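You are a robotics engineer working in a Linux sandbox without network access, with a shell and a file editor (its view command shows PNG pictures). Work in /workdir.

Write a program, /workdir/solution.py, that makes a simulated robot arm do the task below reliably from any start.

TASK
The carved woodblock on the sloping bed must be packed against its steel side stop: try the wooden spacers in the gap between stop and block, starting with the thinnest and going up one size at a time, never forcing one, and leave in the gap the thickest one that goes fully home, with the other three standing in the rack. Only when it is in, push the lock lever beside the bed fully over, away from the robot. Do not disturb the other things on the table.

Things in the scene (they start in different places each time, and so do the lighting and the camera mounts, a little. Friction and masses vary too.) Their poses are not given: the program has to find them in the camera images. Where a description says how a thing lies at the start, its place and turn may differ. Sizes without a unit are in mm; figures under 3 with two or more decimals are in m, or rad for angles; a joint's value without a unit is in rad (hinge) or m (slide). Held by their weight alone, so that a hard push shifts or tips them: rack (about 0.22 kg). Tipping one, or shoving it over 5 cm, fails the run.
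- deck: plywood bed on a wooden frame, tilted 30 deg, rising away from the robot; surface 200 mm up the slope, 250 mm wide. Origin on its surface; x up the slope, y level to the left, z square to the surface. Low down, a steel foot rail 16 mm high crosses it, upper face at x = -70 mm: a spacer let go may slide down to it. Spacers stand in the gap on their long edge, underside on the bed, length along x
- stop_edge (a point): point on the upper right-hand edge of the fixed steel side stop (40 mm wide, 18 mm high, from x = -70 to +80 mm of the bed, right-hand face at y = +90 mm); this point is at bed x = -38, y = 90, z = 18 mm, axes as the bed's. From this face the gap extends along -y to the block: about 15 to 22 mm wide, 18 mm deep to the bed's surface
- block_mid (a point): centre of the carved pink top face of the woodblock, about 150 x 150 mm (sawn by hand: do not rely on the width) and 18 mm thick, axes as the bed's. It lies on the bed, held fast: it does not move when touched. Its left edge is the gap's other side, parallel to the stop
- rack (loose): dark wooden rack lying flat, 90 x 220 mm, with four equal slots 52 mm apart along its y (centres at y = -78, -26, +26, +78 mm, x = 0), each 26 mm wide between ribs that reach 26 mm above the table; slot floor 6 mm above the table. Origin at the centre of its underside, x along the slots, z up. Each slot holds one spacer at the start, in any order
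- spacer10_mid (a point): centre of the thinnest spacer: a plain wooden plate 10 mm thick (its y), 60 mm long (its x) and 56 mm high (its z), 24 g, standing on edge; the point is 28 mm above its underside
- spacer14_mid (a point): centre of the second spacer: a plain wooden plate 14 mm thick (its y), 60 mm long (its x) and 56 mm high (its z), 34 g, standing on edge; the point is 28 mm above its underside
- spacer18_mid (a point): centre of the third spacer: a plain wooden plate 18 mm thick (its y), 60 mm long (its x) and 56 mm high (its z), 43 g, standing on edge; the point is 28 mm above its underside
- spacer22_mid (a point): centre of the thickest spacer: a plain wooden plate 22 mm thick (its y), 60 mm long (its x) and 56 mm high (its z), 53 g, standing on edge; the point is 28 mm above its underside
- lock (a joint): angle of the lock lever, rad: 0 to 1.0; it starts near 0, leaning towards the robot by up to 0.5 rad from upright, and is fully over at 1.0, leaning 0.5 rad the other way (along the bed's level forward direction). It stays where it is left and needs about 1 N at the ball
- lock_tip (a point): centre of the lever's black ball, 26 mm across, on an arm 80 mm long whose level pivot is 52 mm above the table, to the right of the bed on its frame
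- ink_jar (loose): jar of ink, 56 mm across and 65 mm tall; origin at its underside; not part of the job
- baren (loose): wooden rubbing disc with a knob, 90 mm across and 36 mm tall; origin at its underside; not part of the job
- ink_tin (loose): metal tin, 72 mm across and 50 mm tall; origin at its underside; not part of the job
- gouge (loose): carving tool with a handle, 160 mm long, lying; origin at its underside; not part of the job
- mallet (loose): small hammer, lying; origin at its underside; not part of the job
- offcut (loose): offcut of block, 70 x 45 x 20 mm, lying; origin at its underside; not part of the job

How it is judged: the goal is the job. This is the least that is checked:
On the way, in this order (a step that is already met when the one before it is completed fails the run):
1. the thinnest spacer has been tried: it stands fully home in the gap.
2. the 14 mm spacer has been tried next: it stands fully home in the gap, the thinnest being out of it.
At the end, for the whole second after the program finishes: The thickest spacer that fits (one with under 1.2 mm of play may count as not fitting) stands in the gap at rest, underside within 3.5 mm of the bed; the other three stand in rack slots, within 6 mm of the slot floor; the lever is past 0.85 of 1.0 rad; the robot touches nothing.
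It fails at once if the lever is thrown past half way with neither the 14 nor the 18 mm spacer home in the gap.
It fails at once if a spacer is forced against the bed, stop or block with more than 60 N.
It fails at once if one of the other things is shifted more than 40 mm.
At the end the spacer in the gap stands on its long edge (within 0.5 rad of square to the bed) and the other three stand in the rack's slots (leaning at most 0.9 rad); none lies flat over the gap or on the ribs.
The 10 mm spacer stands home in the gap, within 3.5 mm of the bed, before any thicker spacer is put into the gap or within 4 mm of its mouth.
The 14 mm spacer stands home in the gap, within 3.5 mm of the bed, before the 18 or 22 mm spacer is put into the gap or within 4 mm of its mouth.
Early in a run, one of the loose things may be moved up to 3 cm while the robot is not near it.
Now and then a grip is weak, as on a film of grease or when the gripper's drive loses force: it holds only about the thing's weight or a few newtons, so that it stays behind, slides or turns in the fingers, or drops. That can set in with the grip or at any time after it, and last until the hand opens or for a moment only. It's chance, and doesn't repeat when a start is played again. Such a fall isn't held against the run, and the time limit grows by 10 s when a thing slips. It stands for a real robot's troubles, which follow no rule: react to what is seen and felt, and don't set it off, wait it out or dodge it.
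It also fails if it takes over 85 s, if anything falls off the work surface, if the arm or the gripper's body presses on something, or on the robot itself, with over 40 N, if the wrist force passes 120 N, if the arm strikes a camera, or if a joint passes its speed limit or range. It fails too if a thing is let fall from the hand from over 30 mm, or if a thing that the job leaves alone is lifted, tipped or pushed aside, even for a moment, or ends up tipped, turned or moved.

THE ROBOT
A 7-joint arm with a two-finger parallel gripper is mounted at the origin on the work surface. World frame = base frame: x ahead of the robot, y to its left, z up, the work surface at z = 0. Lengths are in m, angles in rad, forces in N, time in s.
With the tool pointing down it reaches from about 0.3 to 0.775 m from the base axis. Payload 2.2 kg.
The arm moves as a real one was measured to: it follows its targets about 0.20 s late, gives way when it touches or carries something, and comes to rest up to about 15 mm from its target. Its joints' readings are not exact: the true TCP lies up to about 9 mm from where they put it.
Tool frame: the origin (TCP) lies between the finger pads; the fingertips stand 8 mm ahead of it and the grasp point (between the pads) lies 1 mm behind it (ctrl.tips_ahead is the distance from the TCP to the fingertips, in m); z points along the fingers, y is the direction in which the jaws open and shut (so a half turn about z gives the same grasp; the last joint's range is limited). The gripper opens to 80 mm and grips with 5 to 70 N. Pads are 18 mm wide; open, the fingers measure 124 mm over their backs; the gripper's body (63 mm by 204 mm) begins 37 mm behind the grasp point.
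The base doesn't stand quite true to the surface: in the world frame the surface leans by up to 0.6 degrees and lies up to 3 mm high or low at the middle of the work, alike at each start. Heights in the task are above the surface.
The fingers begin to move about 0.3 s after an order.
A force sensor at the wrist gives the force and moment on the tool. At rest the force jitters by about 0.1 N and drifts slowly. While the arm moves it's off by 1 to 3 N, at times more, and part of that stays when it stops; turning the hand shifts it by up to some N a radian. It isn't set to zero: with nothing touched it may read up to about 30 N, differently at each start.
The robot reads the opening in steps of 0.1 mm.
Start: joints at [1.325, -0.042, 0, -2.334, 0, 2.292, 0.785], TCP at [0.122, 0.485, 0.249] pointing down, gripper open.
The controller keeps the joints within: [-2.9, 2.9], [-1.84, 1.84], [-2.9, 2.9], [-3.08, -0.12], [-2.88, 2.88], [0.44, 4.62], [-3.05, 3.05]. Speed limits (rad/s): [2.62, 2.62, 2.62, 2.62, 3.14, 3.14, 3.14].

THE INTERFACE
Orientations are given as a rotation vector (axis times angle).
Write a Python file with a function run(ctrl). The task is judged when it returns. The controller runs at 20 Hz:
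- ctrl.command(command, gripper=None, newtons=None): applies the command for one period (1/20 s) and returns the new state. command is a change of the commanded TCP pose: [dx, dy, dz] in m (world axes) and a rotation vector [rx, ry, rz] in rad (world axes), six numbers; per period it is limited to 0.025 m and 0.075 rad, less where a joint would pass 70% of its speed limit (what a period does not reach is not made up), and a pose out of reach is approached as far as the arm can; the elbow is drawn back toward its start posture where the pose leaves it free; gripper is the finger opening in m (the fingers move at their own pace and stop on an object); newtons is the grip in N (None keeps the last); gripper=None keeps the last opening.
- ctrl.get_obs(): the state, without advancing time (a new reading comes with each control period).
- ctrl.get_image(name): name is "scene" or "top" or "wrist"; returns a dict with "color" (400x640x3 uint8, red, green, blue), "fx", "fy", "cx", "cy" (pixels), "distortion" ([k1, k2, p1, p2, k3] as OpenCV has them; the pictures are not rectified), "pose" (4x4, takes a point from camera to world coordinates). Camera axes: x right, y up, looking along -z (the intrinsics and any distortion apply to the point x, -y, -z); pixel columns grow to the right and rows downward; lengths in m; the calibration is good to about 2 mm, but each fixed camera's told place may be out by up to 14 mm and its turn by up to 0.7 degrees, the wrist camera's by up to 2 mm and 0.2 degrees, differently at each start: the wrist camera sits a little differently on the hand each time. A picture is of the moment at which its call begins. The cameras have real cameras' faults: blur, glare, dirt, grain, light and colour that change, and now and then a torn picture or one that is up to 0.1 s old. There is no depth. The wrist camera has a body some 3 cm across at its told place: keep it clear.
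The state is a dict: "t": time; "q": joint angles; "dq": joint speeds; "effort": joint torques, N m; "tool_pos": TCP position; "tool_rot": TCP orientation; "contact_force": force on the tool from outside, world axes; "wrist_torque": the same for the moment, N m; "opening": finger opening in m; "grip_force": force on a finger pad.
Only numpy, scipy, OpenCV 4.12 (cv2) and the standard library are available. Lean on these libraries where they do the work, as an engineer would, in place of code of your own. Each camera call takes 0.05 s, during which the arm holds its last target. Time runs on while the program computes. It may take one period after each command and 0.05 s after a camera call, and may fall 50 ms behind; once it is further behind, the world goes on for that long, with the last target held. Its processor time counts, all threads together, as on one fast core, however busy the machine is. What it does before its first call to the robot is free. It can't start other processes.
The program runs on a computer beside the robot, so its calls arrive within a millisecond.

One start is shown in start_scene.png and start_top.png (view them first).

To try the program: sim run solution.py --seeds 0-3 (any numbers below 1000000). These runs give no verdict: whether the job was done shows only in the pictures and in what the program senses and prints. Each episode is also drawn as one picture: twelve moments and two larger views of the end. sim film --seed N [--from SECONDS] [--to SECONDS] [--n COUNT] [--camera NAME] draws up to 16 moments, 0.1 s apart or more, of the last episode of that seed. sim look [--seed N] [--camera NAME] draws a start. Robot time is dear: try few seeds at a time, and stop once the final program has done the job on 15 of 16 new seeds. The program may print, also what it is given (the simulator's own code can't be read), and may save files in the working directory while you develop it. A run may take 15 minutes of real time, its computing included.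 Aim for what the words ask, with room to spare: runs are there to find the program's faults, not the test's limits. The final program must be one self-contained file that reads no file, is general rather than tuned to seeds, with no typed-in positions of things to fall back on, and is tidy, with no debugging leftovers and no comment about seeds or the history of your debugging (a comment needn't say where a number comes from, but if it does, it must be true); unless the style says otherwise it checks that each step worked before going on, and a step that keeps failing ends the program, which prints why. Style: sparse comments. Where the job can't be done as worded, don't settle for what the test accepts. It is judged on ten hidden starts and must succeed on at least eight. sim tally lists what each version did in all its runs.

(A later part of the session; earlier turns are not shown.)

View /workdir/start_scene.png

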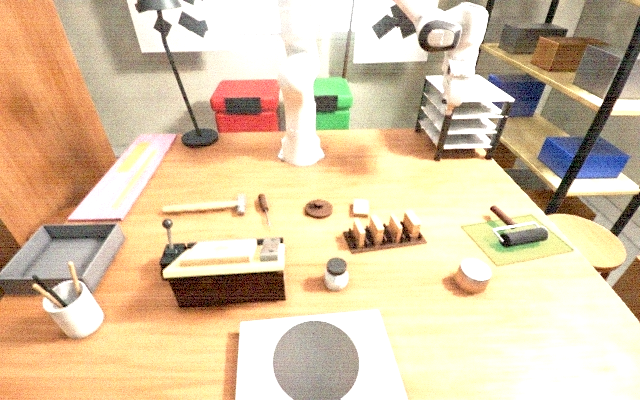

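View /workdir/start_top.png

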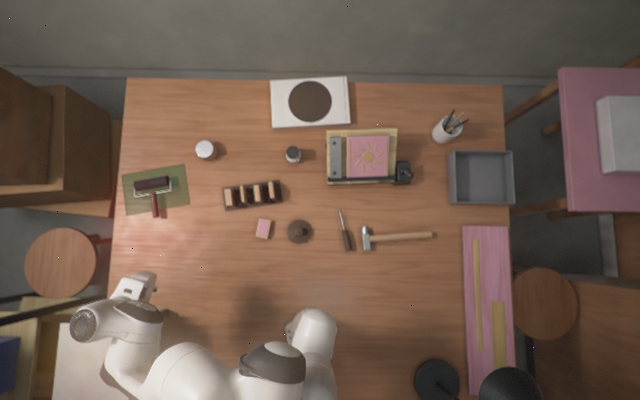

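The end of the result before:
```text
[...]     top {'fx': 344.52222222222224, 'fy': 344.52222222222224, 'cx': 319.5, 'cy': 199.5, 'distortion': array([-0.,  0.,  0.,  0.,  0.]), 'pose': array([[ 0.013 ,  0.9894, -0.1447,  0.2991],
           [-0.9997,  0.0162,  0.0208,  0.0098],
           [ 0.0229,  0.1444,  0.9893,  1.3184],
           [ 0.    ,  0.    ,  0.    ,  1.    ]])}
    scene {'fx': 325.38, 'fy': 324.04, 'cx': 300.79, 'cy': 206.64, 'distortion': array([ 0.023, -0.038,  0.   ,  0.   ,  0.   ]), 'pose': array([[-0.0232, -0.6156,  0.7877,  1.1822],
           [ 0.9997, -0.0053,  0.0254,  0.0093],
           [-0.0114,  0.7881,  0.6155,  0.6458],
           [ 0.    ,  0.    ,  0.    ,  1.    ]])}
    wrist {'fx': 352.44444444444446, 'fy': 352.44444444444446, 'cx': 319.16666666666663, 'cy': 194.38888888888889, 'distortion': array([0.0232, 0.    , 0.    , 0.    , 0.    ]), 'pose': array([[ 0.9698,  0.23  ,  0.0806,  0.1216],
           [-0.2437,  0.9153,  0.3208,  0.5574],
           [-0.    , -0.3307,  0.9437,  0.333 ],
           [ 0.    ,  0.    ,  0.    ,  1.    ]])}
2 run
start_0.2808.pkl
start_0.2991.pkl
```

```bash
cd /workdir; cat > coarse.py <<'E'
import numpy as np,cv2
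from scipy.spatial.transform import Rotation as Rot
def project(im,P):
    T=im['pose'];c=(np.asarray(P,float)-T[:3,3])@T[:3,:3]
    z=np.maximum(-c[...,2],1e-4);x=c[...,0]/z;y=-c[...,1]/z
    r=x*x+y*y;k=im['distortion'];s=1+r*(k[0]+r*(k[1]+r*k[4]))
    return np.stack([im['fx']*x*s+im['cx'],im['fy']*y*s+im['cy']],-1)
def plan(im,z,xs,ys):
    X,Y=np.meshgrid(xs,ys,indexing='ij')
    uv=project(im,np.stack([X,Y,np.full_like(X,z)],-1)).astype(np.float32)
    return cv2.remap(im['color'],uv[...,0],uv[...,1],cv2.INTER_LINEAR,borderMode=cv2.BORDER_REPLICATE).astype(np.float32)
S=0.004
XS=np.arange(0.25,0.85,S);YS=np.arange(-0.5,0.5,S)
def coarse_block(im):
    p=cv2.GaussianBlur(plan(im,0.09,XS,YS),(0,0),1.2)+4
    L=np.log(p);pink=L[...,0]+L[...,2]-2*L[...,1]
    blue=L[...,2]-L[...,1]
    m=((pink>np.median(pink)+0.08)&(blue>np.median(blue)+0.12)&(p[...,0]>0.8*np.median(p[...,0]))).astype(np.uint8)
    m=cv2.morphologyEx(m,cv2.MORPH_OPEN,np.ones((3,3)));m=cv2.morphologyEx(m,cv2.MORPH_CLOSE,np.ones((5,5)))
    best=None
    for c in cv2.findContours(m,cv2.RETR_EXTERNAL,cv2.CHAIN_APPROX_NONE)[0]:
        (u,v),(w,h),a=cv2.minAreaRect(c)
        e=abs(w*S-.14)+abs(h*S-.14)
        if best is None or e<best[0]:best=(e,XS[0]+v*S,YS[0]+u*S,-np.radians((a+45)%90-45))
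    return best,m
def coarse_rack(im):
    g=np.log(plan(im,0.04,XS,YS)[...,:2].mean(-1)+15)
    a,b=np.meshgrid(np.arange(-18,19)*S,np.arange(-33,34)*S,indexing='ij')
    best=(-1,)
    for yaw in np.radians(np.arange(-30,31,3)):
        x=a*np.cos(yaw)+b*np.sin(yaw);y=-a*np.sin(yaw)+b*np.cos(yaw)
        t=np.where((abs(x)<.045)&(abs(y)<.11),-1.,0)
        t[(abs(x)<.03)&(abs(y)<.1)&(abs(y%.052-.026)<.01)]=.3
        r=cv2.matchTemplate(g,cv2.GaussianBlur(t.astype(np.float32),(0,0),1),cv2.TM_CCOEFF_NORMED)
        _,s,_,(u,v)=cv2.minMaxLoc(r)
        if s>best[0]:best=(s,XS[v+18],YS[u+33],yaw)
    return best
if __name__=='__main__':
    import pickle
    D=pickle.load(open('d/start_0.2808.pkl','rb'));im=D['top'][0];out=[]
    for i in range(1,9):
        im['color']=cv2.imread(f'pics/look_{i}.png')[...,::-1].copy()
        b,m=coarse_block(im);r=coarse_rack(im);print(np.round(b,3),np.round(r,3))
        p=plan(im,.04,XS,YS)[...,::-1].copy();p[m>0,1]=255
        cv2.circle(p,(int((r[2]-YS[0])/S),int((r[1]-XS[0])/S)),2,(255,0,0),-1);out.append(p[::-1,::-1])
    cv2.imwrite('m.png',cv2.resize(np.vstack([np.hstack(out[i:i+2]) for i in range(0,8,2)]),None,fx=2,fy=2))
E
python3 coarse.py
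```

View /workdir/m.png

```text
[ 0.004  0.492 -0.24   0.071] [ 0.725  0.394  0.344 -0.052]
[ 0.031  0.522 -0.252 -0.197] [ 0.766  0.398  0.296 -0.209]
[ 0.032  0.6   -0.266 -0.   ] [ 0.752  0.466  0.188 -0.157]
[ 0.024  0.525 -0.212 -0.211] [ 0.764  0.47   0.256 -0.209]
[ 0.021  0.584 -0.218 -0.142] [ 0.664  0.574  0.172 -0.209]
[ 0.045  0.611 -0.103 -0.111] [ 0.652  0.598  0.22  -0.105]
[ 0.035  0.524 -0.255 -0.245] [0.726 0.514 0.164 0.157]
[ 0.03   0.573 -0.084  0.036] [ 0.747  0.482  0.216 -0.105]
[ WARN:0@0.798] global loadsave.cpp:1063 imwrite_ Unsupported depth image for selected encoder is fallbacked to CV_8U.
```

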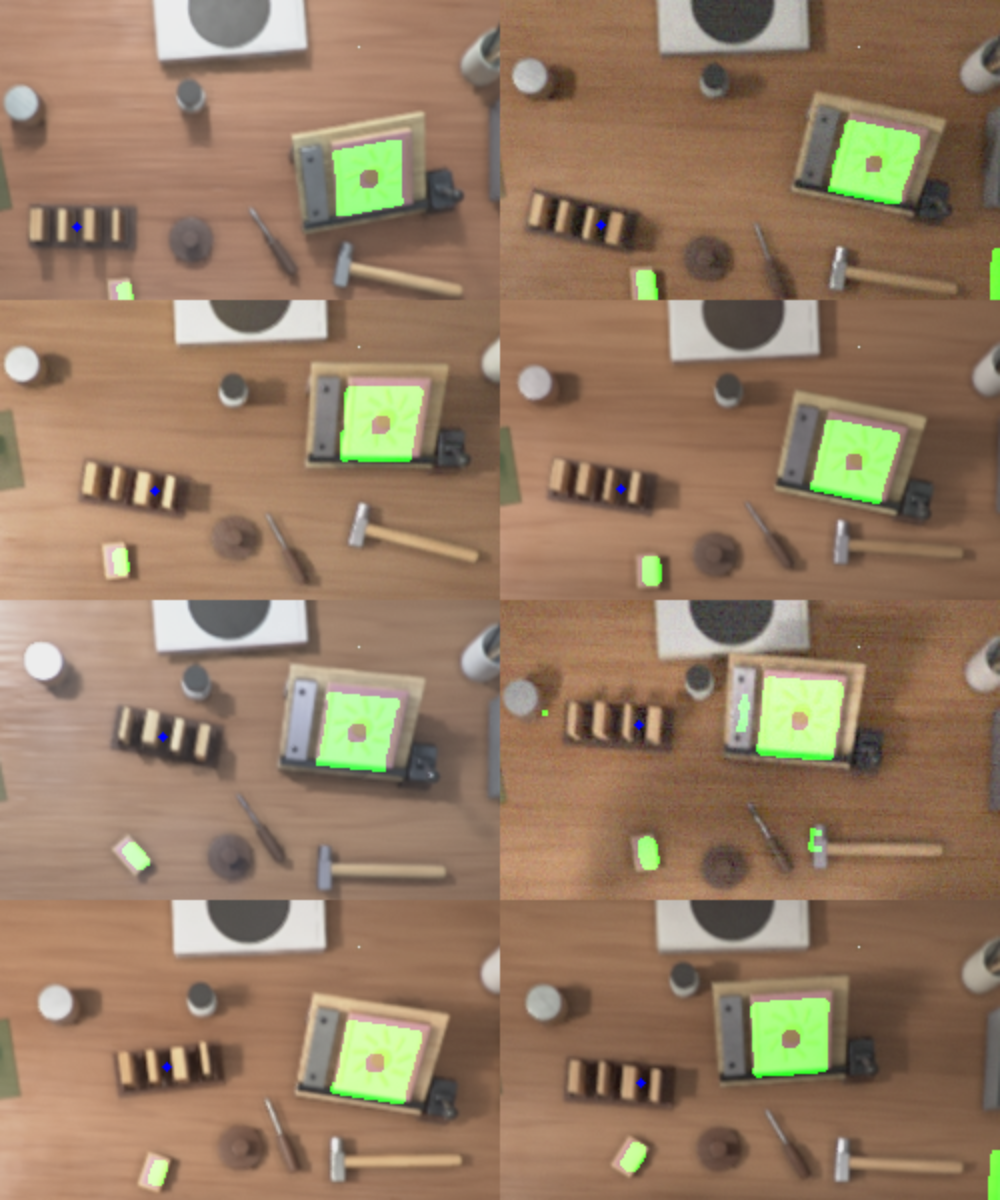

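```bash
cd /workdir; (sed '/^if __name__/,$d' coarse.py; cat <<'E'
import pickle
def run(ctrl):
    o=ctrl.get_obs();top=ctrl.get_image('top')
    b,_=coarse_block(top);r=coarse_rack(top);print(b,r)
    st={'p':o['tool_pos'].copy(),'R':Rot.from_rotvec(o['tool_rot'])};log=[];ims=[]
    def step(p,R,g=None):
        o=ctrl.command(np.r_[p-st['p'],(R*st['R'].inv()).as_rotvec()],g);st['p']=p;st['R']=R
        log.append((p,R.as_rotvec(),o))
    def move(p,R,T,hold=1.,g=None):
        p0,R0=st['p'],st['R'];w=(R*R0.inv()).as_rotvec();n=int(T*20)
        for i in range(1,n+1):
            s=i/n;s=s*s*(3-2*s);step(p0+(p-p0)*s,Rot.from_rotvec(w*s)*R0,g)
        for i in range(int(hold*20)):step(p,R)
        o=log[-1][2];print(round(o['t'],2),np.round((o['tool_pos']-p)*1e3,1),np.round((Rot.from_rotvec(o['tool_rot'])*R.inv()).as_rotvec(),4),o['contact_force'].round(1))
    def snap(): ims.append((ctrl.get_image('wrist'),ctrl.get_obs()))
    down=Rot.from_euler('x',np.pi)
    Rr=Rot.from_euler('z',r[3]);pr=np.array([r[1],r[2],0])
    move(pr+Rr.apply([-.03,0,.2]),Rr*down,1.8);snap()
    move(pr+Rr.apply([0,.026,.09]),Rr*down,.8,g=.045);snap()
    move(pr+Rr.apply([0,.026,.2]),Rr*down,.6,0)
    Rb=Rot.from_euler('z',b[3])*Rot.from_euler('y',-np.pi/6);pb=np.array([b[1],b[2],.09])
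    move(pb+Rb.apply([-.03,0,.2]),Rb*down,1.6,g=.08);snap()
    move(pb+Rb.apply([-.04,.08,.11]),Rb*down,1);snap()
    for y in [.081,.082,.083,.084,.082,.080,.075,.08]:
        move(pb+Rb.apply([-.04,y,.11]),Rb*down,.05,.6,g=0)
    snap()
    Rz=Rot.from_euler('z',b[3])
    move(pb+Rz.apply([-.07,-.15,.14]),Rz*down,1.3);snap()
    pickle.dump((log,ims,top,b,r),open('d/ex_%.4f.pkl'%top['pose'][0][3],'wb'))
E
) > p1.py; sim run p1.py --seeds 1-2; python3 -c "
import pickle,cv2,numpy as np,glob
cols=[np.vstack([i['color'][...,::-1] for i,o in pickle.load(open(f,'rb'))[1]]) for f in sorted(glob.glob('d/ex_*'))]
a=np.hstack(cols);cv2.imwrite('m.png',a[:1200]);cv2.imwrite('m2.png',a[1200:])"
```

View /workdir/m.png

View /workdir/m2.png

```text
seed 1: ran (18.95 s)
  peaks (forces smoothed over 0.04 s; joint_speed as a share of its limit): {'wrist_N': 1.95, 'joint_speed': 0.63}
  printed:
    (0.004274810791015632, np.float64(0.492), np.float64(-0.24000003051757812), np.float64(0.07130746976741664)) (0.725279688835144, np.float64(0.39400000000000013), np.float64(0.34400000000000075), np.float64(-0.05235987755982989))
    2.85 [-4.2 -7.2  0. ] [-0.0143  0.0072  0.0185] [ 0.1 -8.9 -4.3]
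    4.7 [-3.4 -5.5 -0.5] [-0.0193  0.0024 -0.004 ] [-0.3 -9.4 -4.5]
    5.35 [  3.9   4.1 -40.9] [-0.0008  0.0032 -0.006 ] [ -0.2 -10.7  -3.5]
    7.95 [ 1.4 36.9 -3.3] [0.0092 0.0107 0.0053] [ 0.2 -9.4 -4.5]
    10.0 [-0.  36.  -3.9] [0.0044 0.011  0.0196] [-0.1 -9.2 -4.6]
    10.7 [ 0.1 35.  -3.9] [0.0043 0.0108 0.0196] [-0.  -9.3 -4.5]
    11.35 [ 0.2 34.  -3.8] [0.0042 0.0106 0.0195] [ 0.1 -9.3 -4.7]
    12.0 [ 0.3 32.9 -3.8] [0.0041 0.0103 0.0195] [ 0.1 -9.5 -4.8]
    12.65 [ 0.4 32.  -3.7] [0.004  0.01   0.0196] [ 0.  -9.2 -4.5]
    13.3 [ 0.3 34.  -3.7] [0.004  0.0101 0.0196] [-0.1 -9.2 -4.4]
    13.95 [ 0.2 36.  -3.7] [0.004  0.0101 0.0196] [-0.  -9.3 -4.5]
    14.6 [-1.6 35.9 -4.7] [0.0059 0.0115 0.0066] [-0.3 -9.1 -4.8]
    15.25 [-0.6 32.6 -4.5] [0.0056 0.0112 0.011 ] [-0.3 -9.1 -4.8]
    17.6 [ -2.8  57.7 -11.1] [-0.0037 -0.046   0.0108] [ 0.2 -9.2 -4. ]
seed 2: ran (18.95 s)
  peaks (forces smoothed over 0.04 s; joint_speed as a share of its limit): {'wrist_N': 1.82, 'joint_speed': 0.71}
  printed:
    (0.037618804931640604, np.float64(0.552270263671875), np.float64(-0.2763783721923828), np.float64(-0.1651486945320503)) (0.7679568529129028, np.float64(0.40600000000000014), np.float64(0.2720000000000007), np.float64(-0.15707963267948966))
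    2.85 [-5.8 -4.8 -0.1] [-0.0024  0.0161  0.0126] [ -1.   -3.8 -14. ]
    4.7 [-4.1 -4.5 -0.5] [-0.018   0.0058 -0.0052] [ -0.7  -3.9 -13.5]
    5.35 [  4.2   4.7 -41.7] [ 0.0015  0.0077 -0.0073] [ -0.5  -3.1 -14.7]
    7.95 [-2.2 10.3 -2.8] [0.0162 0.0085 0.0062] [ -1.2  -4.  -14.3]
    10.0 [-11.1  -6.4  12.9] [0.0057 0.0122 0.0122] [ -1.3  -3.9 -14. ]
    10.7 [-9.8 -6.5 13.6] [0.006  0.011  0.0123] [ -0.7  -3.7 -14.4]
    11.35 [-9.  -6.7 14.1] [0.0065 0.0102 0.0122] [ -0.9  -4.2 -14.2]
    12.0 [-8.4 -6.9 14.5] [0.007  0.0096 0.0122] [ -0.7  -4.1 -14. ]
    12.65 [-8.1 -7.3 14.7] [0.0076 0.0091 0.0121] [ -0.9  -4.2 -14.2]
    13.3 [-8.2 -6.8 14.7] [0.0058 0.0095 0.012 ] [ -1.2  -3.8 -14. ]
    13.95 [-8.6 -7.  14.8] [0.0035 0.0097 0.0112] [ -0.7  -3.7 -14.4]
    14.6 [-9.7 -7.2 14.9] [-0.0003  0.0102  0.0066] [ -0.9  -3.6 -14.2]
    15.25 [-10.5 -12.   14.9] [-0.0004  0.0102  0.007 ] [ -1.   -3.6 -14.3]
    17.6 [-10.6  -4.8  14.1] [-0.0039  0.0021  0.0121] [ -0.7  -4.  -14.2]
seed 1 drawn, picture: /workdir/pics/film_4_1.png
seed 2 drawn, picture: /workdir/pics/film_4_2.png
2 run
```

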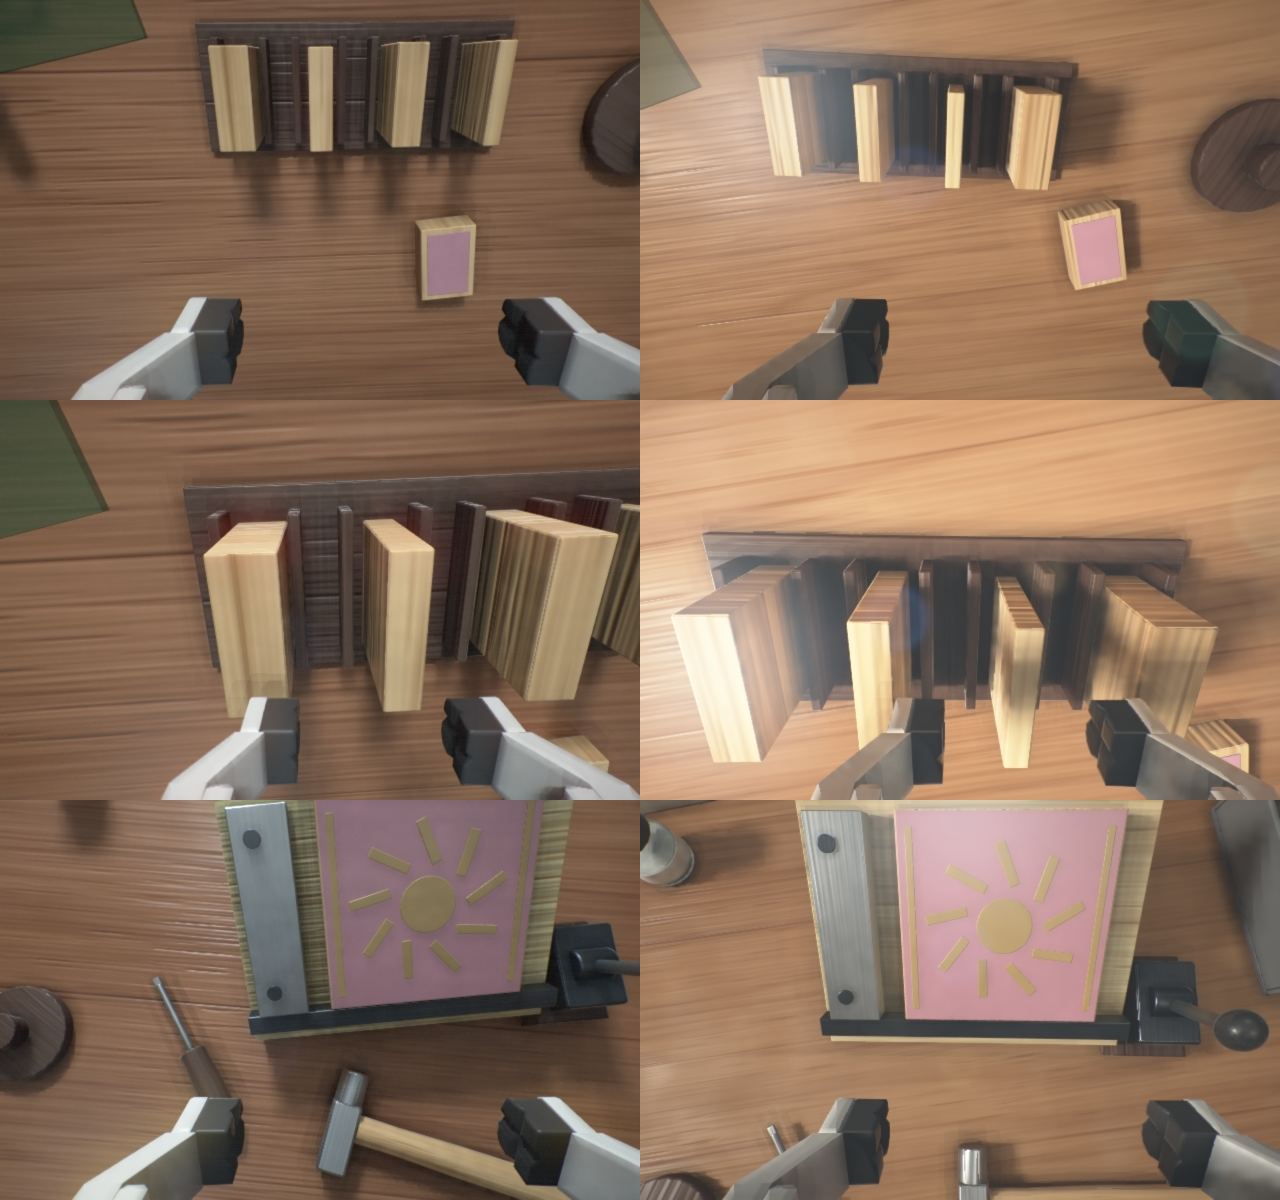

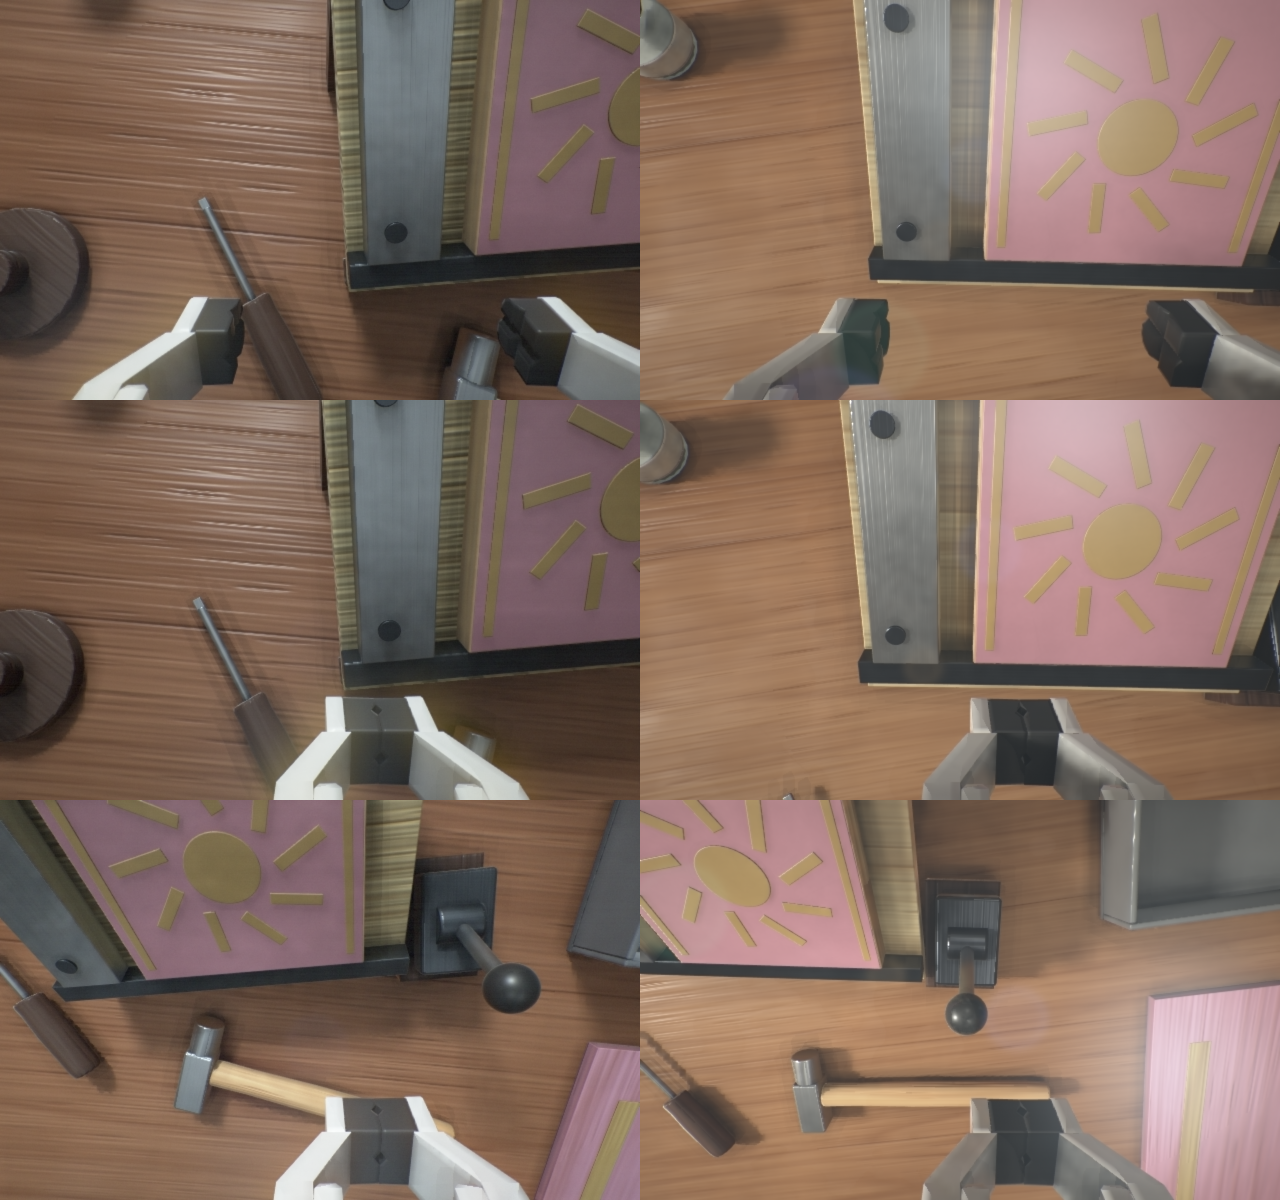

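```bash
cd /workdir; python3 -c "import matplotlib" ; python3 -c "import numba"; which gcc cc; cat > kin.py <<'E'
import numpy as np
from scipy.spatial.transform import Rotation as Rot
DH=[(0,.333,0),(0,0,-1),(0,.316,1),(.0825,0,1),(-.0825,.384,-1),(0,0,1),(.088,0,1)]
def fk(q,L=.2104):
    T=np.eye(4);ax=[];og=[]
    for (a,d,s),t in zip(DH,q):
        c=1-abs(s);ct,st=np.cos(t),np.sin(t)
        T=T@np.array([[ct,-st,0,a],[st*c,ct*c,-s,-s*d],[st*s,ct*s,c,c*d],[0,0,0,1]]);ax.append(T[:3,2]);og.append(T[:3,3])
    p=T[:3,3]+L*T[:3,2];h=.5**.5;R=T[:3,:3]@np.array([[h,h,0],[-h,h,0],[0,0,1]])
    ax=np.array(ax);J=np.vstack([np.cross(ax,p-np.array(og)).T,ax.T])
    return p,R,J
E
python3 -c "
import pickle,numpy as np
from kin import *
np.set_printoptions(precision=1,suppress=True,linewidth=200)
log=pickle.load(open('d/ex_0.2991.pkl','rb'))[0]
for i in [0,50,150,200,300]:
  o=log[i][2];p,R,J=fk(o['q']);print((R.T@(o['tool_pos']-p))*1e3,(Rot.from_matrix(R).inv()*Rot.from_rotvec(o['tool_rot'])).as_rotvec()*1e3)
for i,(p,r,o) in enumerate(log[:215]):
  if i>28 and (i<100 or i%2==0):print('%.2f'%o['t'],p*1e3,(o['tool_pos']-p)*1e3,o['q']*1e3,o['contact_force'],o['opening'])
"
```

```text
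[ 0.  -0.   0.8] [ 0. -0.  0.]
[-0.  -0.   0.8] [ 0. -0.  0.]
[-0.  -0.   0.8] [0. 0. 0.]
[-0.  -0.   0.8] [ 0. -0.  0.]
[-0.  -0.   0.8] [ 0. -0.  0.]
1.55 [357.5 292.1 203.7] [-26.2  20.5   7. ] [  959.5   -91.   -208.1 -2502.4    -4.6  2396.2  1409.7] [ -0.   -3.4 -15.3] 0.08046
1.60 [363.  287.6 202.6] [-24.4  17.9   7.3] [  943.3   -88.5  -214.4 -2502.4    -4.6  2400.1  1433.7] [ -0.1  -2.7 -14.5] 0.08046
1.65 [367.6 283.8 201.7] [-22.4  15.    7. ] [  928.2   -85.2  -219.7 -2502.4    -4.6  2404.4  1456. ] [ -0.7  -3.9 -14.2] 0.08046
1.70 [371.4 280.8 201. ] [-20.3  11.9   6.4] [  914.2   -81.4  -224.1 -2502.4    -4.6  2408.8  1476.5] [ -0.1  -4.9 -15. ] 0.08046
1.75 [374.1 278.6 200.4] [-18.    8.6   5.4] [  901.4   -77.3  -227.5 -2502.4    -4.6  2413.2  1494.9] [ -0.5  -5.3 -14.6] 0.08046
1.80 [375.8 277.2 200.1] [-15.4   5.2   4.3] [  889.9   -73.2  -229.8 -2502.4    -4.6  2417.2  1511. ] [ -0.7  -4.2 -14.4] 0.08046
1.85 [376.4 276.7 200. ] [-12.6   1.7   3. ] [  879.7   -69.3  -230.8 -2502.4    -4.6  2420.9  1524.8] [ -0.1  -4.2 -14.8] 0.08046
1.90 [376.4 276.7 200. ] [-9.9 -1.4  1.7] [  871.1   -65.9  -230.9 -2502.4    -4.6  2423.8  1535.8] [ -1.   -4.6 -12.8] 0.08046
1.95 [376.4 276.7 200. ] [-8.  -3.7  0.7] [  864.8   -63.1  -230.9 -2502.1    -4.6  2425.9  1543.8] [ -1.6  -4.1 -14.4] 0.08046
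2.00 [376.4 276.7 200. ] [-6.7 -5.1  0.1] [  860.9   -60.9  -230.9 -2501.6    -4.6  2427.1  1549.3] [ -1.3  -3.6 -14.5] 0.08046
2.05 [376.4 276.7 200. ] [-6.  -5.8 -0.3] [  858.7   -59.5  -230.9 -2501.     -4.6  2427.7  1553.1] [ -0.4  -4.6 -14.2] 0.08046
2.10 [376.4 276.7 200. ] [-5.6 -6.  -0.5] [  857.3   -58.5  -230.2 -2500.5    -4.6  2427.9  1556.1] [ -0.7  -4.3 -14.4] 0.08046
2.15 [376.4 276.7 200. ] [-5.6 -5.8 -0.5] [  855.7   -58.1  -228.2 -2500.     -4.6  2427.9  1558.4] [ -1.   -4.3 -14.4] 0.08046
2.20 [376.4 276.7 200. ] [-5.7 -5.4 -0.4] [  853.6   -57.9  -225.3 -2499.7    -4.6  2427.9  1560.4] [ -1.1  -3.8 -14.2] 0.08046
2.25 [376.4 276.7 200. ] [-5.8 -5.  -0.4] [  851.1   -57.9  -221.8 -2499.5    -4.6  2427.9  1561.9] [ -1.5  -4.  -13.9] 0.08046
2.30 [376.4 276.7 200. ] [-6.  -4.7 -0.3] [  848.2   -57.9  -218.1 -2499.4    -4.6  2427.9  1563. ] [ -0.9  -3.7 -14. ] 0.08046
2.35 [376.4 276.7 200. ] [-6.1 -4.5 -0.2] [  845.1   -57.9  -214.4 -2499.3    -4.6  2427.9  1563.7] [ -1.1  -3.5 -13.9] 0.08046
2.40 [376.4 276.7 200. ] [-6.1 -4.4 -0.2] [  841.8   -57.9  -210.8 -2499.3    -4.6  2427.9  1564.1] [ -1.2  -3.8 -13.8] 0.08046
2.45 [376.4 276.7 200. ] [-6.2 -4.4 -0.2] [  838.3   -57.9  -207.2 -2499.3    -4.6  2427.9  1564.3] [ -1.   -3.8 -13.9] 0.08046
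2.50 [376.4 276.7 200. ] [-6.1 -4.4 -0.2] [  834.8   -57.9  -203.8 -2499.3    -4.6  2427.9  1564.3] [ -1.1  -3.8 -14.1] 0.08046
2.55 [376.4 276.7 200. ] [-6.  -4.5 -0.1] [  831.3   -57.9  -200.4 -2499.3    -4.6  2427.9  1564.3] [ -1.1  -3.9 -14.1] 0.08046
2.60 [376.4 276.7 200. ] [-6.  -4.6 -0.1] [  827.8   -57.9  -197.1 -2499.3    -4.6  2427.9  1564.3] [ -1.   -3.9 -14. ] 0.08046
2.65 [376.4 276.7 200. ] [-5.9 -4.7 -0.1] [  824.5   -57.9  -193.9 -2499.3    -4.6  2427.9  1564.3] [ -0.9  -3.8 -14.1] 0.08046
2.70 [376.4 276.7 200. ] [-5.9 -4.7 -0.1] [  821.2   -57.9  -190.6 -2499.3    -4.6  2427.9  1564.3] [ -1.1  -4.  -13.9] 0.08046
2.75 [376.4 276.7 200. ] [-5.9 -4.7 -0.1] [  818.    -57.9  -187.5 -2499.3    -4.6  2427.9  1564.3] [ -0.8  -3.8 -14.1] 0.08046
2.80 [376.4 276.7 200. ] [-5.8 -4.7 -0.1] [  814.8   -57.9  -184.4 -2499.3    -4.6  2427.9  1564.3] [ -1.   -3.8 -14. ] 0.08046
2.85 [376.4 276.7 200. ] [-5.8 -4.8 -0.1] [  811.8   -57.9  -181.3 -2499.3    -4.6  2427.9  1564.3] [ -1.   -3.8 -14. ] 0.08046
2.95 [376.7 276.9 198.8] [-6.2 -5.   1.2] [  805.9   -57.9  -175.3 -2499.3    -4.6  2427.9  1564.3] [ -1.   -4.1 -13.8] 0.08046
3.00 [377.8 277.6 195.3] [-7.3 -5.7  4.7] [  803.6   -57.9  -173.  -2499.3    -4.6  2427.9  1564.3] [ -0.8  -3.9 -13.8] 0.08046
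3.05 [379.5 278.6 189.8] [-8.9 -6.7 10. ] [  801.5   -57.5  -170.9 -2499.3    -4.6  2428.3  1564.3] [ -1.   -4.2 -13.7] 0.08046
3.10 [381.6 280.  182.8] [-10.7  -7.9  16.6] [  799.3   -56.   -168.8 -2499.3    -4.6  2430.8  1564.3] [ -1.   -3.8 -13.8] 0.08046
3.15 [384.2 281.6 174.5] [-12.6  -9.2  23.7] [  797.    -52.2  -166.6 -2499.3    -4.6  2436.5  1564.3] [ -0.5  -4.2 -12.9] 0.08046
3.20 [387.  283.3 165.2] [-14.4 -10.5  30.6] [  794.5   -45.1  -164.3 -2499.3    -4.6  2446.1  1564.3] [ -1.5  -4.4 -12.8] 0.08046
3.25 [390.1 285.2 155.3] [-16.1 -11.9  36.6] [  791.9   -34.   -161.9 -2499.2    -4.6  2459.8  1564.3] [ -1.6  -4.3 -13. ] 0.0783
3.30 [393.2 287.2 145. ] [-17.6 -13.2  41.5] [  789.1   -18.4  -159.2 -2498.6    -4.6  2476.9  1564.3] [ -0.8  -5.2 -12.7] 0.074385
3.35 [396.4 289.1 134.7] [-18.9 -14.4  44.9] [  786.2     1.7  -156.3 -2496.9    -4.5  2496.8  1564.3] [ -0.2  -5.1 -12.4] 0.06966
3.40 [399.4 291.  124.8] [-19.7 -15.1  46.8] [  782.9    26.   -152.9 -2493.5    -2.7  2518.5  1564.3] [ -1.1  -4.1 -13. ] 0.0648
3.45 [402.3 292.8 115.5] [-20.3 -15.5  47.1] [  779.5    53.8  -149.  -2488.2     1.   2541.   1564.3] [ -1.4  -3.  -13.3] 0.059805000000000004
3.50 [404.8 294.4 107.2] [-20.3 -15.4  45.8] [  775.8    84.3  -144.5 -2481.      5.9  2563.4  1564.3] [ -1.2  -3.7 -13.3] 0.05481
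3.55 [407.  295.7 100.2] [-19.9 -14.9  42.9] [  771.8   116.4  -139.6 -2471.8    11.1  2585.   1564.1] [ -0.1  -3.3 -13.9] 0.049815
3.60 [408.6 296.8  94.7] [-18.9 -14.1  38.4] [  767.7   148.9  -134.4 -2461.2    16.5  2605.   1563. ] [ -1.3  -4.  -13.6] 0.04671
3.65 [409.7 297.4  91.2] [-17.4 -13.   32.2] [  763.4   180.6  -129.3 -2449.6    21.5  2622.9  1561.1] [ -0.7  -5.1 -14.4] 0.045630000000000004
3.70 [410.1 297.7  90. ] [-15.2 -11.6  24.5] [  759.1   210.5  -124.5 -2437.6    25.8  2638.3  1559. ] [ -0.6  -4.8 -14.2] 0.045225
3.75 [410.1 297.7  90. ] [-12.9 -10.3  16.5] [  754.9   237.1  -120.1 -2426.     29.   2650.6  1557.3] [ -1.2  -3.4 -14. ] 0.04509
3.80 [410.1 297.7  90. ] [-10.9  -9.2   9.8] [  751.2   259.6  -116.3 -2415.3    30.9  2659.5  1556.2] [ -0.5  -2.8 -13.7] 0.04509
3.85 [410.1 297.7  90. ] [-9.3 -8.4  4.7] [  747.9   276.9  -113.3 -2406.3    31.6  2665.2  1555.9] [ -1.3  -3.6 -13.5] 0.044955
3.90 [410.1 297.7  90. ] [-7.9 -7.7  1.3] [  745.1   289.2  -110.7 -2399.     31.6  2668.3  1555.9] [ -1.   -3.4 -14.4] 0.044955
3.95 [410.1 297.7  90. ] [-6.8 -7.2 -0.7] [  742.6   297.   -108.6 -2393.6    31.6  2669.4  1555.9] [ -0.3  -3.5 -14.3] 0.044955
4.00 [410.1 297.7  90. ] [-6.  -6.7 -1.5] [  740.4   301.1  -106.7 -2389.7    31.6  2669.4  1555.9] [ -0.4  -3.3 -14.5] 0.044955
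4.05 [410.1 297.7  90. ] [-5.3 -6.2 -1.5] [  738.4   302.6  -104.9 -2387.4    31.6  2669.4  1555.9] [  0.1  -4.3 -14.6] 0.044955
4.10 [410.1 297.7  90. ] [-4.7 -5.7 -1.1] [  736.6   302.7  -103.1 -2386.     31.6  2669.4  1555.9] [ -0.6  -4.2 -13.8] 0.044955
4.15 [410.1 297.7  90. ] [-4.3 -5.3 -0.8] [  734.9   302.7  -101.5 -2384.8    31.6  2669.4  1555.9] [ -1.2  -3.9 -13.7] 0.044955
4.20 [410.1 297.7  90. ] [-4.  -5.1 -0.5] [  733.2   302.7   -99.9 -2384.1    31.6  2669.4  1555.9] [ -1.1  -3.9 -13.6] 0.044955
4.25 [410.1 297.7  90. ] [-3.9 -4.9 -0.4] [  731.6   302.7   -98.3 -2383.6    31.6  2669.4  1555.9] [ -0.9  -3.8 -13.8] 0.044955
4.30 [410.1 297.7  90. ] [-3.9 -4.8 -0.4] [  730.    302.7   -96.7 -2383.4    31.6  2669.4  1555.9] [ -0.7  -4.  -13.9] 0.044955
4.35 [410.1 297.7  90. ] [-3.9 -4.7 -0.4] [  728.4   302.7   -95.2 -2383.4    31.6  2669.4  1555.9] [ -0.9  -3.9 -13.9] 0.044955
4.40 [410.1 297.7  90. ] [-3.9 -4.7 -0.4] [  726.8   302.7   -93.7 -2383.4    31.6  2669.4  1555.9] [ -0.8  -3.8 -14. ] 0.044955
4.45 [410.1 297.7  90. ] [-4.  -4.6 -0.4] [  725.3   302.7   -92.2 -2383.4    31.6  2669.4  1555.9] [ -0.7  -3.7 -13.7] 0.044955
4.50 [410.1 297.7  90. ] [-4.  -4.6 -0.5] [  723.8   302.7   -90.7 -2383.4    31.6  2669.4  1555.9] [ -0.8  -3.5 -13.6] 0.044955
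4.55 [410.1 297.7  90. ] [-4.  -4.6 -0.5] [  722.3   302.7   -89.3 -2383.4    31.6  2669.4  1555.9] [ -0.6  -3.8 -13.7] 0.044955
4.60 [410.1 297.7  90. ] [-4.1 -4.6 -0.5] [  720.8   302.7   -87.9 -2383.4    31.6  2669.4  1555.9] [ -0.7  -3.8 -13.6] 0.044955
4.65 [410.1 297.7  90. ] [-4.1 -4.5 -0.5] [  719.3   302.7   -86.5 -2383.4    31.6  2669.4  1555.9] [ -0.5  -3.9 -13.7] 0.044955
4.70 [410.1 297.7  90. ] [-4.1 -4.5 -0.5] [  717.9   302.7   -85.1 -2383.4    31.6  2669.4  1555.9] [ -0.7  -3.9 -13.5] 0.044955
4.80 [410.1 297.7  92.2] [-4.2 -4.5 -2.7] [  715.2   302.7   -82.5 -2383.4    31.6  2669.4  1555.9] [ -0.5  -3.7 -13.7] 0.044955
4.85 [410.1 297.7  98.1] [-4.2 -4.5 -8.7] [  714.1   302.7   -81.5 -2383.4    31.6  2669.4  1555.9] [ -0.5  -3.8 -13.9] 0.044955
4.90 [410.1 297.7 107.2] [ -4.   -4.4 -17.7] [  713.2   302.7   -80.7 -2383.     31.6  2669.4  1555.9] [ -0.8  -4.  -14. ] 0.044955
4.95 [410.1 297.7 118.5] [ -3.5  -4.  -28.6] [  712.6   302.5   -80.2 -2381.9    31.6  2669.4  1555.9] [ -1.1  -4.  -14.8] 0.044955
5.00 [410.1 297.7 131.4] [ -2.5  -3.3 -40. ] [  712.3   300.9   -80.  -2380.1    31.6  2669.3  1555.9] [ -1.4  -4.1 -16.6] 0.044955
5.05 [410.1 297.7 145. ] [ -1.4  -2.3 -50.6] [  712.2   295.4   -80.  -2377.7    31.6  2664.1  1555.9] [ -1.8  -3.9 -16. ] 0.044955
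5.10 [410.1 297.7 158.6] [ -0.4  -1.3 -58.8] [  712.    284.8   -80.  -2374.2    31.6  2650.3  1555.9] [ -0.   -5.  -17.2] 0.044955
5.15 [410.1 297.7 171.5] [  0.6  -0.1 -63.7] [  711.9   268.4   -80.  -2369.6    31.6  2628.7  1555.9] [ -1.8  -5.  -16.3] 0.044955
5.20 [410.1 297.7 182.8] [  1.7   1.2 -64.6] [  711.7   246.8   -80.  -2364.1    31.6  2601.2  1555.9] [ -0.5  -4.1 -17.2] 0.044955
5.30 [410.1 297.7 197.8] [  3.6   3.8 -53.4] [  711.    192.7   -80.  -2352.3    31.6  2536.8  1555.9] [ -1.1  -3.2 -15.9] 0.044955
5.40 [410.1 296.1 200.1] [  4.3   6.7 -28.8] [  710.    136.4   -80.  -2343.5    31.6  2476.9  1555.9] [ -1.2  -1.6 -13. ] 0.044955
5.50 [410.5 284.  201.2] [  3.4  18.2 -10.4] [  708.1    93.    -79.9 -2342.1    30.6  2439.4  1555.9] [ -2.9  -3.8 -12.9] 0.044955
5.60 [411.2 261.4 203.2] [ 3.6 37.5 -3.4] [  702.2    69.9   -79.9 -2346.4    23.   2427.5  1555.9] [ -1.1  -1.6 -12.4] 0.044955
5.70 [412.3 229.8 205.9] [ 3.3 57.2 -5.7] [  686.2    54.    -81.3 -2365.1     3.5  2427.6  1555.8] [ -0.5  -2.1 -13.8] 0.047115
5.80 [413.5 191.  209.3] [  5.   73.6 -10.9] [  662.     31.2   -93.5 -2400.9   -28.6  2441.5  1548.4] [ -0.4  -2.  -14.9] 0.05589
5.90 [415.  146.5 213.2] [  9.2  85.2 -15.1] [  626.8    -4.9  -117.7 -2452.9   -72.3  2473.   1527.1] [  0.2  -4.6 -14.1] 0.06561
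6.00 [416.5  97.9 217.4] [ 13.8  91.5 -17.2] [  577.5   -54.6  -151.1 -2515.3  -127.   2513.4  1493. ] [ -1.2  -3.7 -15. ] 0.0756
6.10 [418.2  46.9 221.8] [ 17.3  93.2 -17.2] [  513.5  -113.2  -191.9 -2581.5  -189.2  2559.5  1445.2] [ -1.8  -2.8 -15. ] 0.079515
6.20 [419.9  -4.9 226.4] [ 18.3  91.6 -16.2] [  437.2  -173.3  -239.2 -2644.7  -252.7  2611.1  1382. ] [  0.3  -2.1 -15.2] 0.07992
6.30 [421.5 -55.9 230.8] [ 16.7  88.6 -14.8] [  355.3  -227.1  -292.9 -2699.   -308.9  2668.3  1302.2] [  1.1  -4.1 -14.4] 0.080055
6.40 [ 423.1 -104.5  235. ] [ 13.   84.8 -13.3] [  278.5  -268.4  -356.  -2739.6  -349.2  2729.7  1204.8] [ -2.1  -5.1 -15.3] 0.080055
6.50 [ 424.5 -149.   238.9] [  8.6  79.5 -11.6] [  219.5  -293.7  -432.8 -2763.3  -364.3  2792.1  1088. ] [ -0.5  -5.1 -13.3] 0.080055
6.60 [ 425.8 -187.8  242.3] [ 4.4 71.7 -9.7] [  189.5  -303.4  -526.6 -2768.9  -364.3  2850.4   961. ] [ -1.   -7.4 -14.3] 0.080055
6.70 [ 426.8 -219.4  245. ] [-1.3 61.8 -9.1] [  189.8  -304.6  -632.3 -2766.9  -342.4  2904.9   830.4] [ -0.1  -2.8 -16. ] 0.080055
6.80 [ 427.6 -242.   247. ] [-6.7 48.9 -8.1] [  218.5  -304.6  -741.9 -2755.8  -284.1  2944.    690.7] [  1.4  -3.3 -14.4] 0.080055
6.90 [ 428.  -254.1  248.1] [-9.1 33.1 -6.1] [  273.1  -304.6  -849.6 -2735.1  -215.6  2966.4   565.5] [ -1.9  -5.5 -13.1] 0.080055
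7.00 [ 428.  -255.7  248.2] [-8.9 16.2 -3.9] [  329.3  -304.6  -934.3 -2713.3  -157.3  2976.4   473. ] [ -0.1  -5.7 -14.1] 0.080055
7.10 [ 428.  -255.7  248.2] [-7.6  7.9 -2.4] [  362.9  -304.6  -976.4 -2699.3  -118.7  2978.8   420.7] [ -1.1  -4.8 -13.7] 0.080055
7.20 [ 428.  -255.7  248.2] [-5.9  7.  -1.5] [  372.6  -303.2  -982.4 -2694.6   -94.4  2979.6   396.9] [ -1.   -4.  -13.8] 0.080055
7.30 [ 428.  -255.7  248.2] [-5.1  7.4 -1.8] [  376.1  -299.9  -981.7 -2693.9   -76.2  2981.8   382.2] [ -1.1  -3.8 -13.9] 0.080055
7.40 [ 428.  -255.7  248.2] [-4.8  7.7 -2.4] [  376.2  -296.3  -977.9 -2693.9   -58.5  2983.5   368.8] [ -1.4  -3.7 -14.2] 0.080055
7.50 [ 428.  -255.7  248.2] [-4.   8.6 -2.7] [  376.2  -292.9  -972.6 -2693.7   -40.7  2984.8   356.4] [ -1.1  -3.8 -14.3] 0.080055
7.60 [ 428.  -255.7  248.2] [-3.   9.7 -2.8] [  375.9  -289.7  -966.4 -2693.1   -23.2  2985.7   344.9] [ -0.9  -3.9 -13.8] 0.080055
7.70 [ 428.  -255.7  248.2] [-2.3 10.4 -2.8] [  372.6  -286.3  -958.1 -2692.5    -6.4  2986.1   333.6] [ -1.   -3.7 -14.5] 0.080055
7.80 [ 428.  -255.7  248.2] [-2.1 10.5 -2.8] [  366.4  -283.1  -948.5 -2692.2     9.6  2986.2   322.2] [ -1.1  -3.9 -14.3] 0.080055
7.90 [ 428.  -255.7  248.2] [-2.2 10.4 -2.8] [  359.   -280.3  -938.6 -2692.     25.1  2986.2   310.6] [ -1.4  -4.  -14.5] 0.080055
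8.05 [ 428.4 -255.1  247.6] [-2.7  9.6 -2.1] [  347.6  -276.5  -923.9 -2692.     47.2  2986.2   293.8] [ -1.   -4.  -14.2] 0.080055
8.15 [ 431.  -251.2  243.2] [-5.3  5.7  2.2] [  342.8  -274.3  -917.  -2692.     58.6  2986.5   285.5] [ -0.9  -4.2 -14. ] 0.080055
8.25 [ 435.7 -244.3  235.2] [-9.5 -0.9  9.5] [  343.1  -269.9  -912.7 -2692.     80.   2990.    271.6] [ -1.3  -3.9 -13.9] 0.080055
8.35 [ 441.8 -235.1  224.8] [-13.5  -7.8  17.5] [  359.   -259.2  -915.1 -2692.    121.3  3001.4   247.7] [ -1.5  -4.2 -13.4] 0.080055
8.45 [ 448.8 -224.7  212.9] [-15.4 -11.4  23.4] [  419.   -240.6  -946.1 -2692.    187.8  3024.6   212.5] [  0.1  -5.8 -13.8] 0.080055
8.55 [ 456.2 -213.7  200.5] [-16.6 -12.   24.8] [  542.1  -215.5 -1027.8 -2692.    277.4  3058.7   163.2] [  0.2  -3.4 -14.4] 0.080055
8.65 [ 463.2 -203.3  188.6] [-18.5 -11.4  23.7] [  710.1  -190.2 -1152.9 -2692.    359.5  3096.1   118.6] [ -0.5  -4.2 -14.5] 0.080055
8.75 [ 469.3 -194.1  178.2] [-20.6 -11.7  23. ] [  893.2  -170.9 -1300.5 -2690.5   414.6  3130.3    92.1] [  0.1  -3.5 -15.7] 0.080055
8.85 [ 474.  -187.2  170.3] [-20.9 -12.6  22.9] [ 1077.3  -160.5 -1459.8 -2686.1   437.5  3159.5    86.9] [ -1.6  -3.8 -13.8] 0.080055
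8.95 [ 476.6 -183.3  165.9] [-19.1 -12.2  20.8] [ 1258.3  -158.8 -1624.  -2680.3   439.4  3186.3    87. ] [ -1.7  -3.9 -14.7] 0.080055
9.05 [ 477.  -182.7  165.3] [-16.1  -9.1  15.7] [ 1412.9  -158.8 -1764.7 -2675.8   439.4  3208.4    94.2] [ -1.   -4.5 -14.2] 0.080055
9.15 [ 477.  -182.7  165.3] [-13.7  -5.3  12.6] [ 1502.9  -158.8 -1842.7 -2673.7   439.4  3221.6   105. ] [ -0.3  -4.4 -14.9] 0.080055
9.25 [ 477.  -182.7  165.3] [-12.6  -3.8  11.8] [ 1533.   -158.8 -1868.6 -2672.8   437.4  3226.1   112.7] [ -0.7  -3.5 -14.5] 0.080055
9.35 [ 477.  -182.7  165.3] [-12.6  -5.1  11.9] [ 1536.3  -158.8 -1875.8 -2672.3   428.4  3226.4   119.8] [ -0.5  -3.7 -13.8] 0.080055
9.45 [ 477.  -182.7  165.3] [-12.8  -6.6  11.9] [ 1536.3  -158.8 -1880.8 -2672.    417.8  3226.4   127.1] [ -1.   -4.  -14.1] 0.080055
9.55 [ 477.  -182.7  165.3] [-12.7  -7.1  12.1] [ 1536.3  -158.8 -1883.6 -2672.    407.7  3226.4   135.3] [ -1.1  -4.1 -14.1] 0.080055
9.65 [ 477.  -182.7  165.3] [-12.3  -7.   12.3] [ 1536.3  -158.8 -1884.8 -2672.    398.2  3226.4   143.6] [ -0.9  -4.2 -13.9] 0.080055
9.75 [ 477.  -182.7  165.3] [-11.9  -6.7  12.5] [ 1536.3  -158.8 -1885.6 -2672.    389.4  3226.4   151.6] [ -0.9  -4.1 -13.9] 0.080055
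9.85 [ 477.  -182.7  165.3] [-11.5  -6.5  12.7] [ 1536.3  -158.8 -1886.6 -2672.    381.2  3226.4   158.9] [ -1.1  -3.9 -14.1] 0.080055
9.95 [ 477.  -182.7  165.3] [-11.3  -6.5  12.8] [ 1536.3  -158.8 -1887.7 -2672.    373.5  3226.4   165.5] [ -1.2  -3.9 -14.3] 0.080055
10.10 [ 477.2 -181.7  165.3] [-11.1  -7.4  13. ] [ 1536.3  -158.8 -1889.3 -2672.    363.1  3226.4   174.6] [ -1.   -3.9 -14.4] 0.080055
10.20 [ 477.2 -181.7  165.3] [-10.9  -7.2  13.1] [ 1536.3  -158.8 -1889.8 -2672.    358.6  3226.4   178.9] [ -1.2  -4.2 -14.2] 0.080055
10.30 [ 477.2 -181.7  165.3] [-10.6  -6.9  13.2] [ 1536.3  -158.8 -1889.8 -2672.    353.6  3226.4   183.9] [ -0.8  -4.1 -14.5] 0.080055
10.40 [ 477.2 -181.7  165.3] [-10.3  -6.6  13.4] [ 1536.3  -158.8 -1890.2 -2672.    348.1  3226.4   189. ] [ -1.2  -3.9 -14.4] 0.077895
10.50 [ 477.2 -181.7  165.3] [-10.1  -6.5  13.5] [ 1536.3  -158.8 -1890.9 -2672.    342.8  3226.4   193.7] [ -1.1  -4.  -14.3] 0.06912
10.60 [ 477.2 -181.7  165.3] [-9.9 -6.5 13.6] [ 1536.3  -158.8 -1891.7 -2672.    337.7  3226.4   198. ] [ -1.2  -4.  -14.3] 0.059265
10.70 [ 477.2 -181.7  165.3] [-9.8 -6.5 13.6] [ 1536.3  -158.8 -1892.5 -2672.    333.   3226.4   202.1] [ -0.7  -3.7 -14.4] 0.04941
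10.80 [ 477.3 -180.8  165.3] [-9.8 -7.4 13.7] [ 1536.3  -158.8 -1893.2 -2672.    328.5  3226.4   205.9] [ -1.1  -4.1 -14.1] 0.039285
10.90 [ 477.3 -180.8  165.3] [-9.6 -7.2 13.8] [ 1536.3  -158.8 -1893.3 -2672.    324.7  3226.4   209.9] [ -0.9  -4.1 -14.1] 0.029295
11.00 [ 477.3 -180.8  165.3] [-9.4 -6.9 13.9] [ 1536.3  -158.8 -1893.3 -2672.    321.   3226.4   213.7] [ -0.9  -4.1 -14.3] 0.019305
Traceback (most recent call last):
  File "<string>", line 1, in <module>
    import matplotlib
ModuleNotFoundError: No module named 'matplotlib'
Traceback (most recent call last):
  File "<string>", line 1, in <module>
    import numba
ModuleNotFoundError: No module named 'numba'
which: no gcc in (/usr/local/sbin:/usr/local/bin:/usr/sbin:/usr/bin:/sbin:/bin)
which: no cc in (/usr/local/sbin:/usr/local/bin:/usr/sbin:/usr/bin:/sbin:/bin)
```

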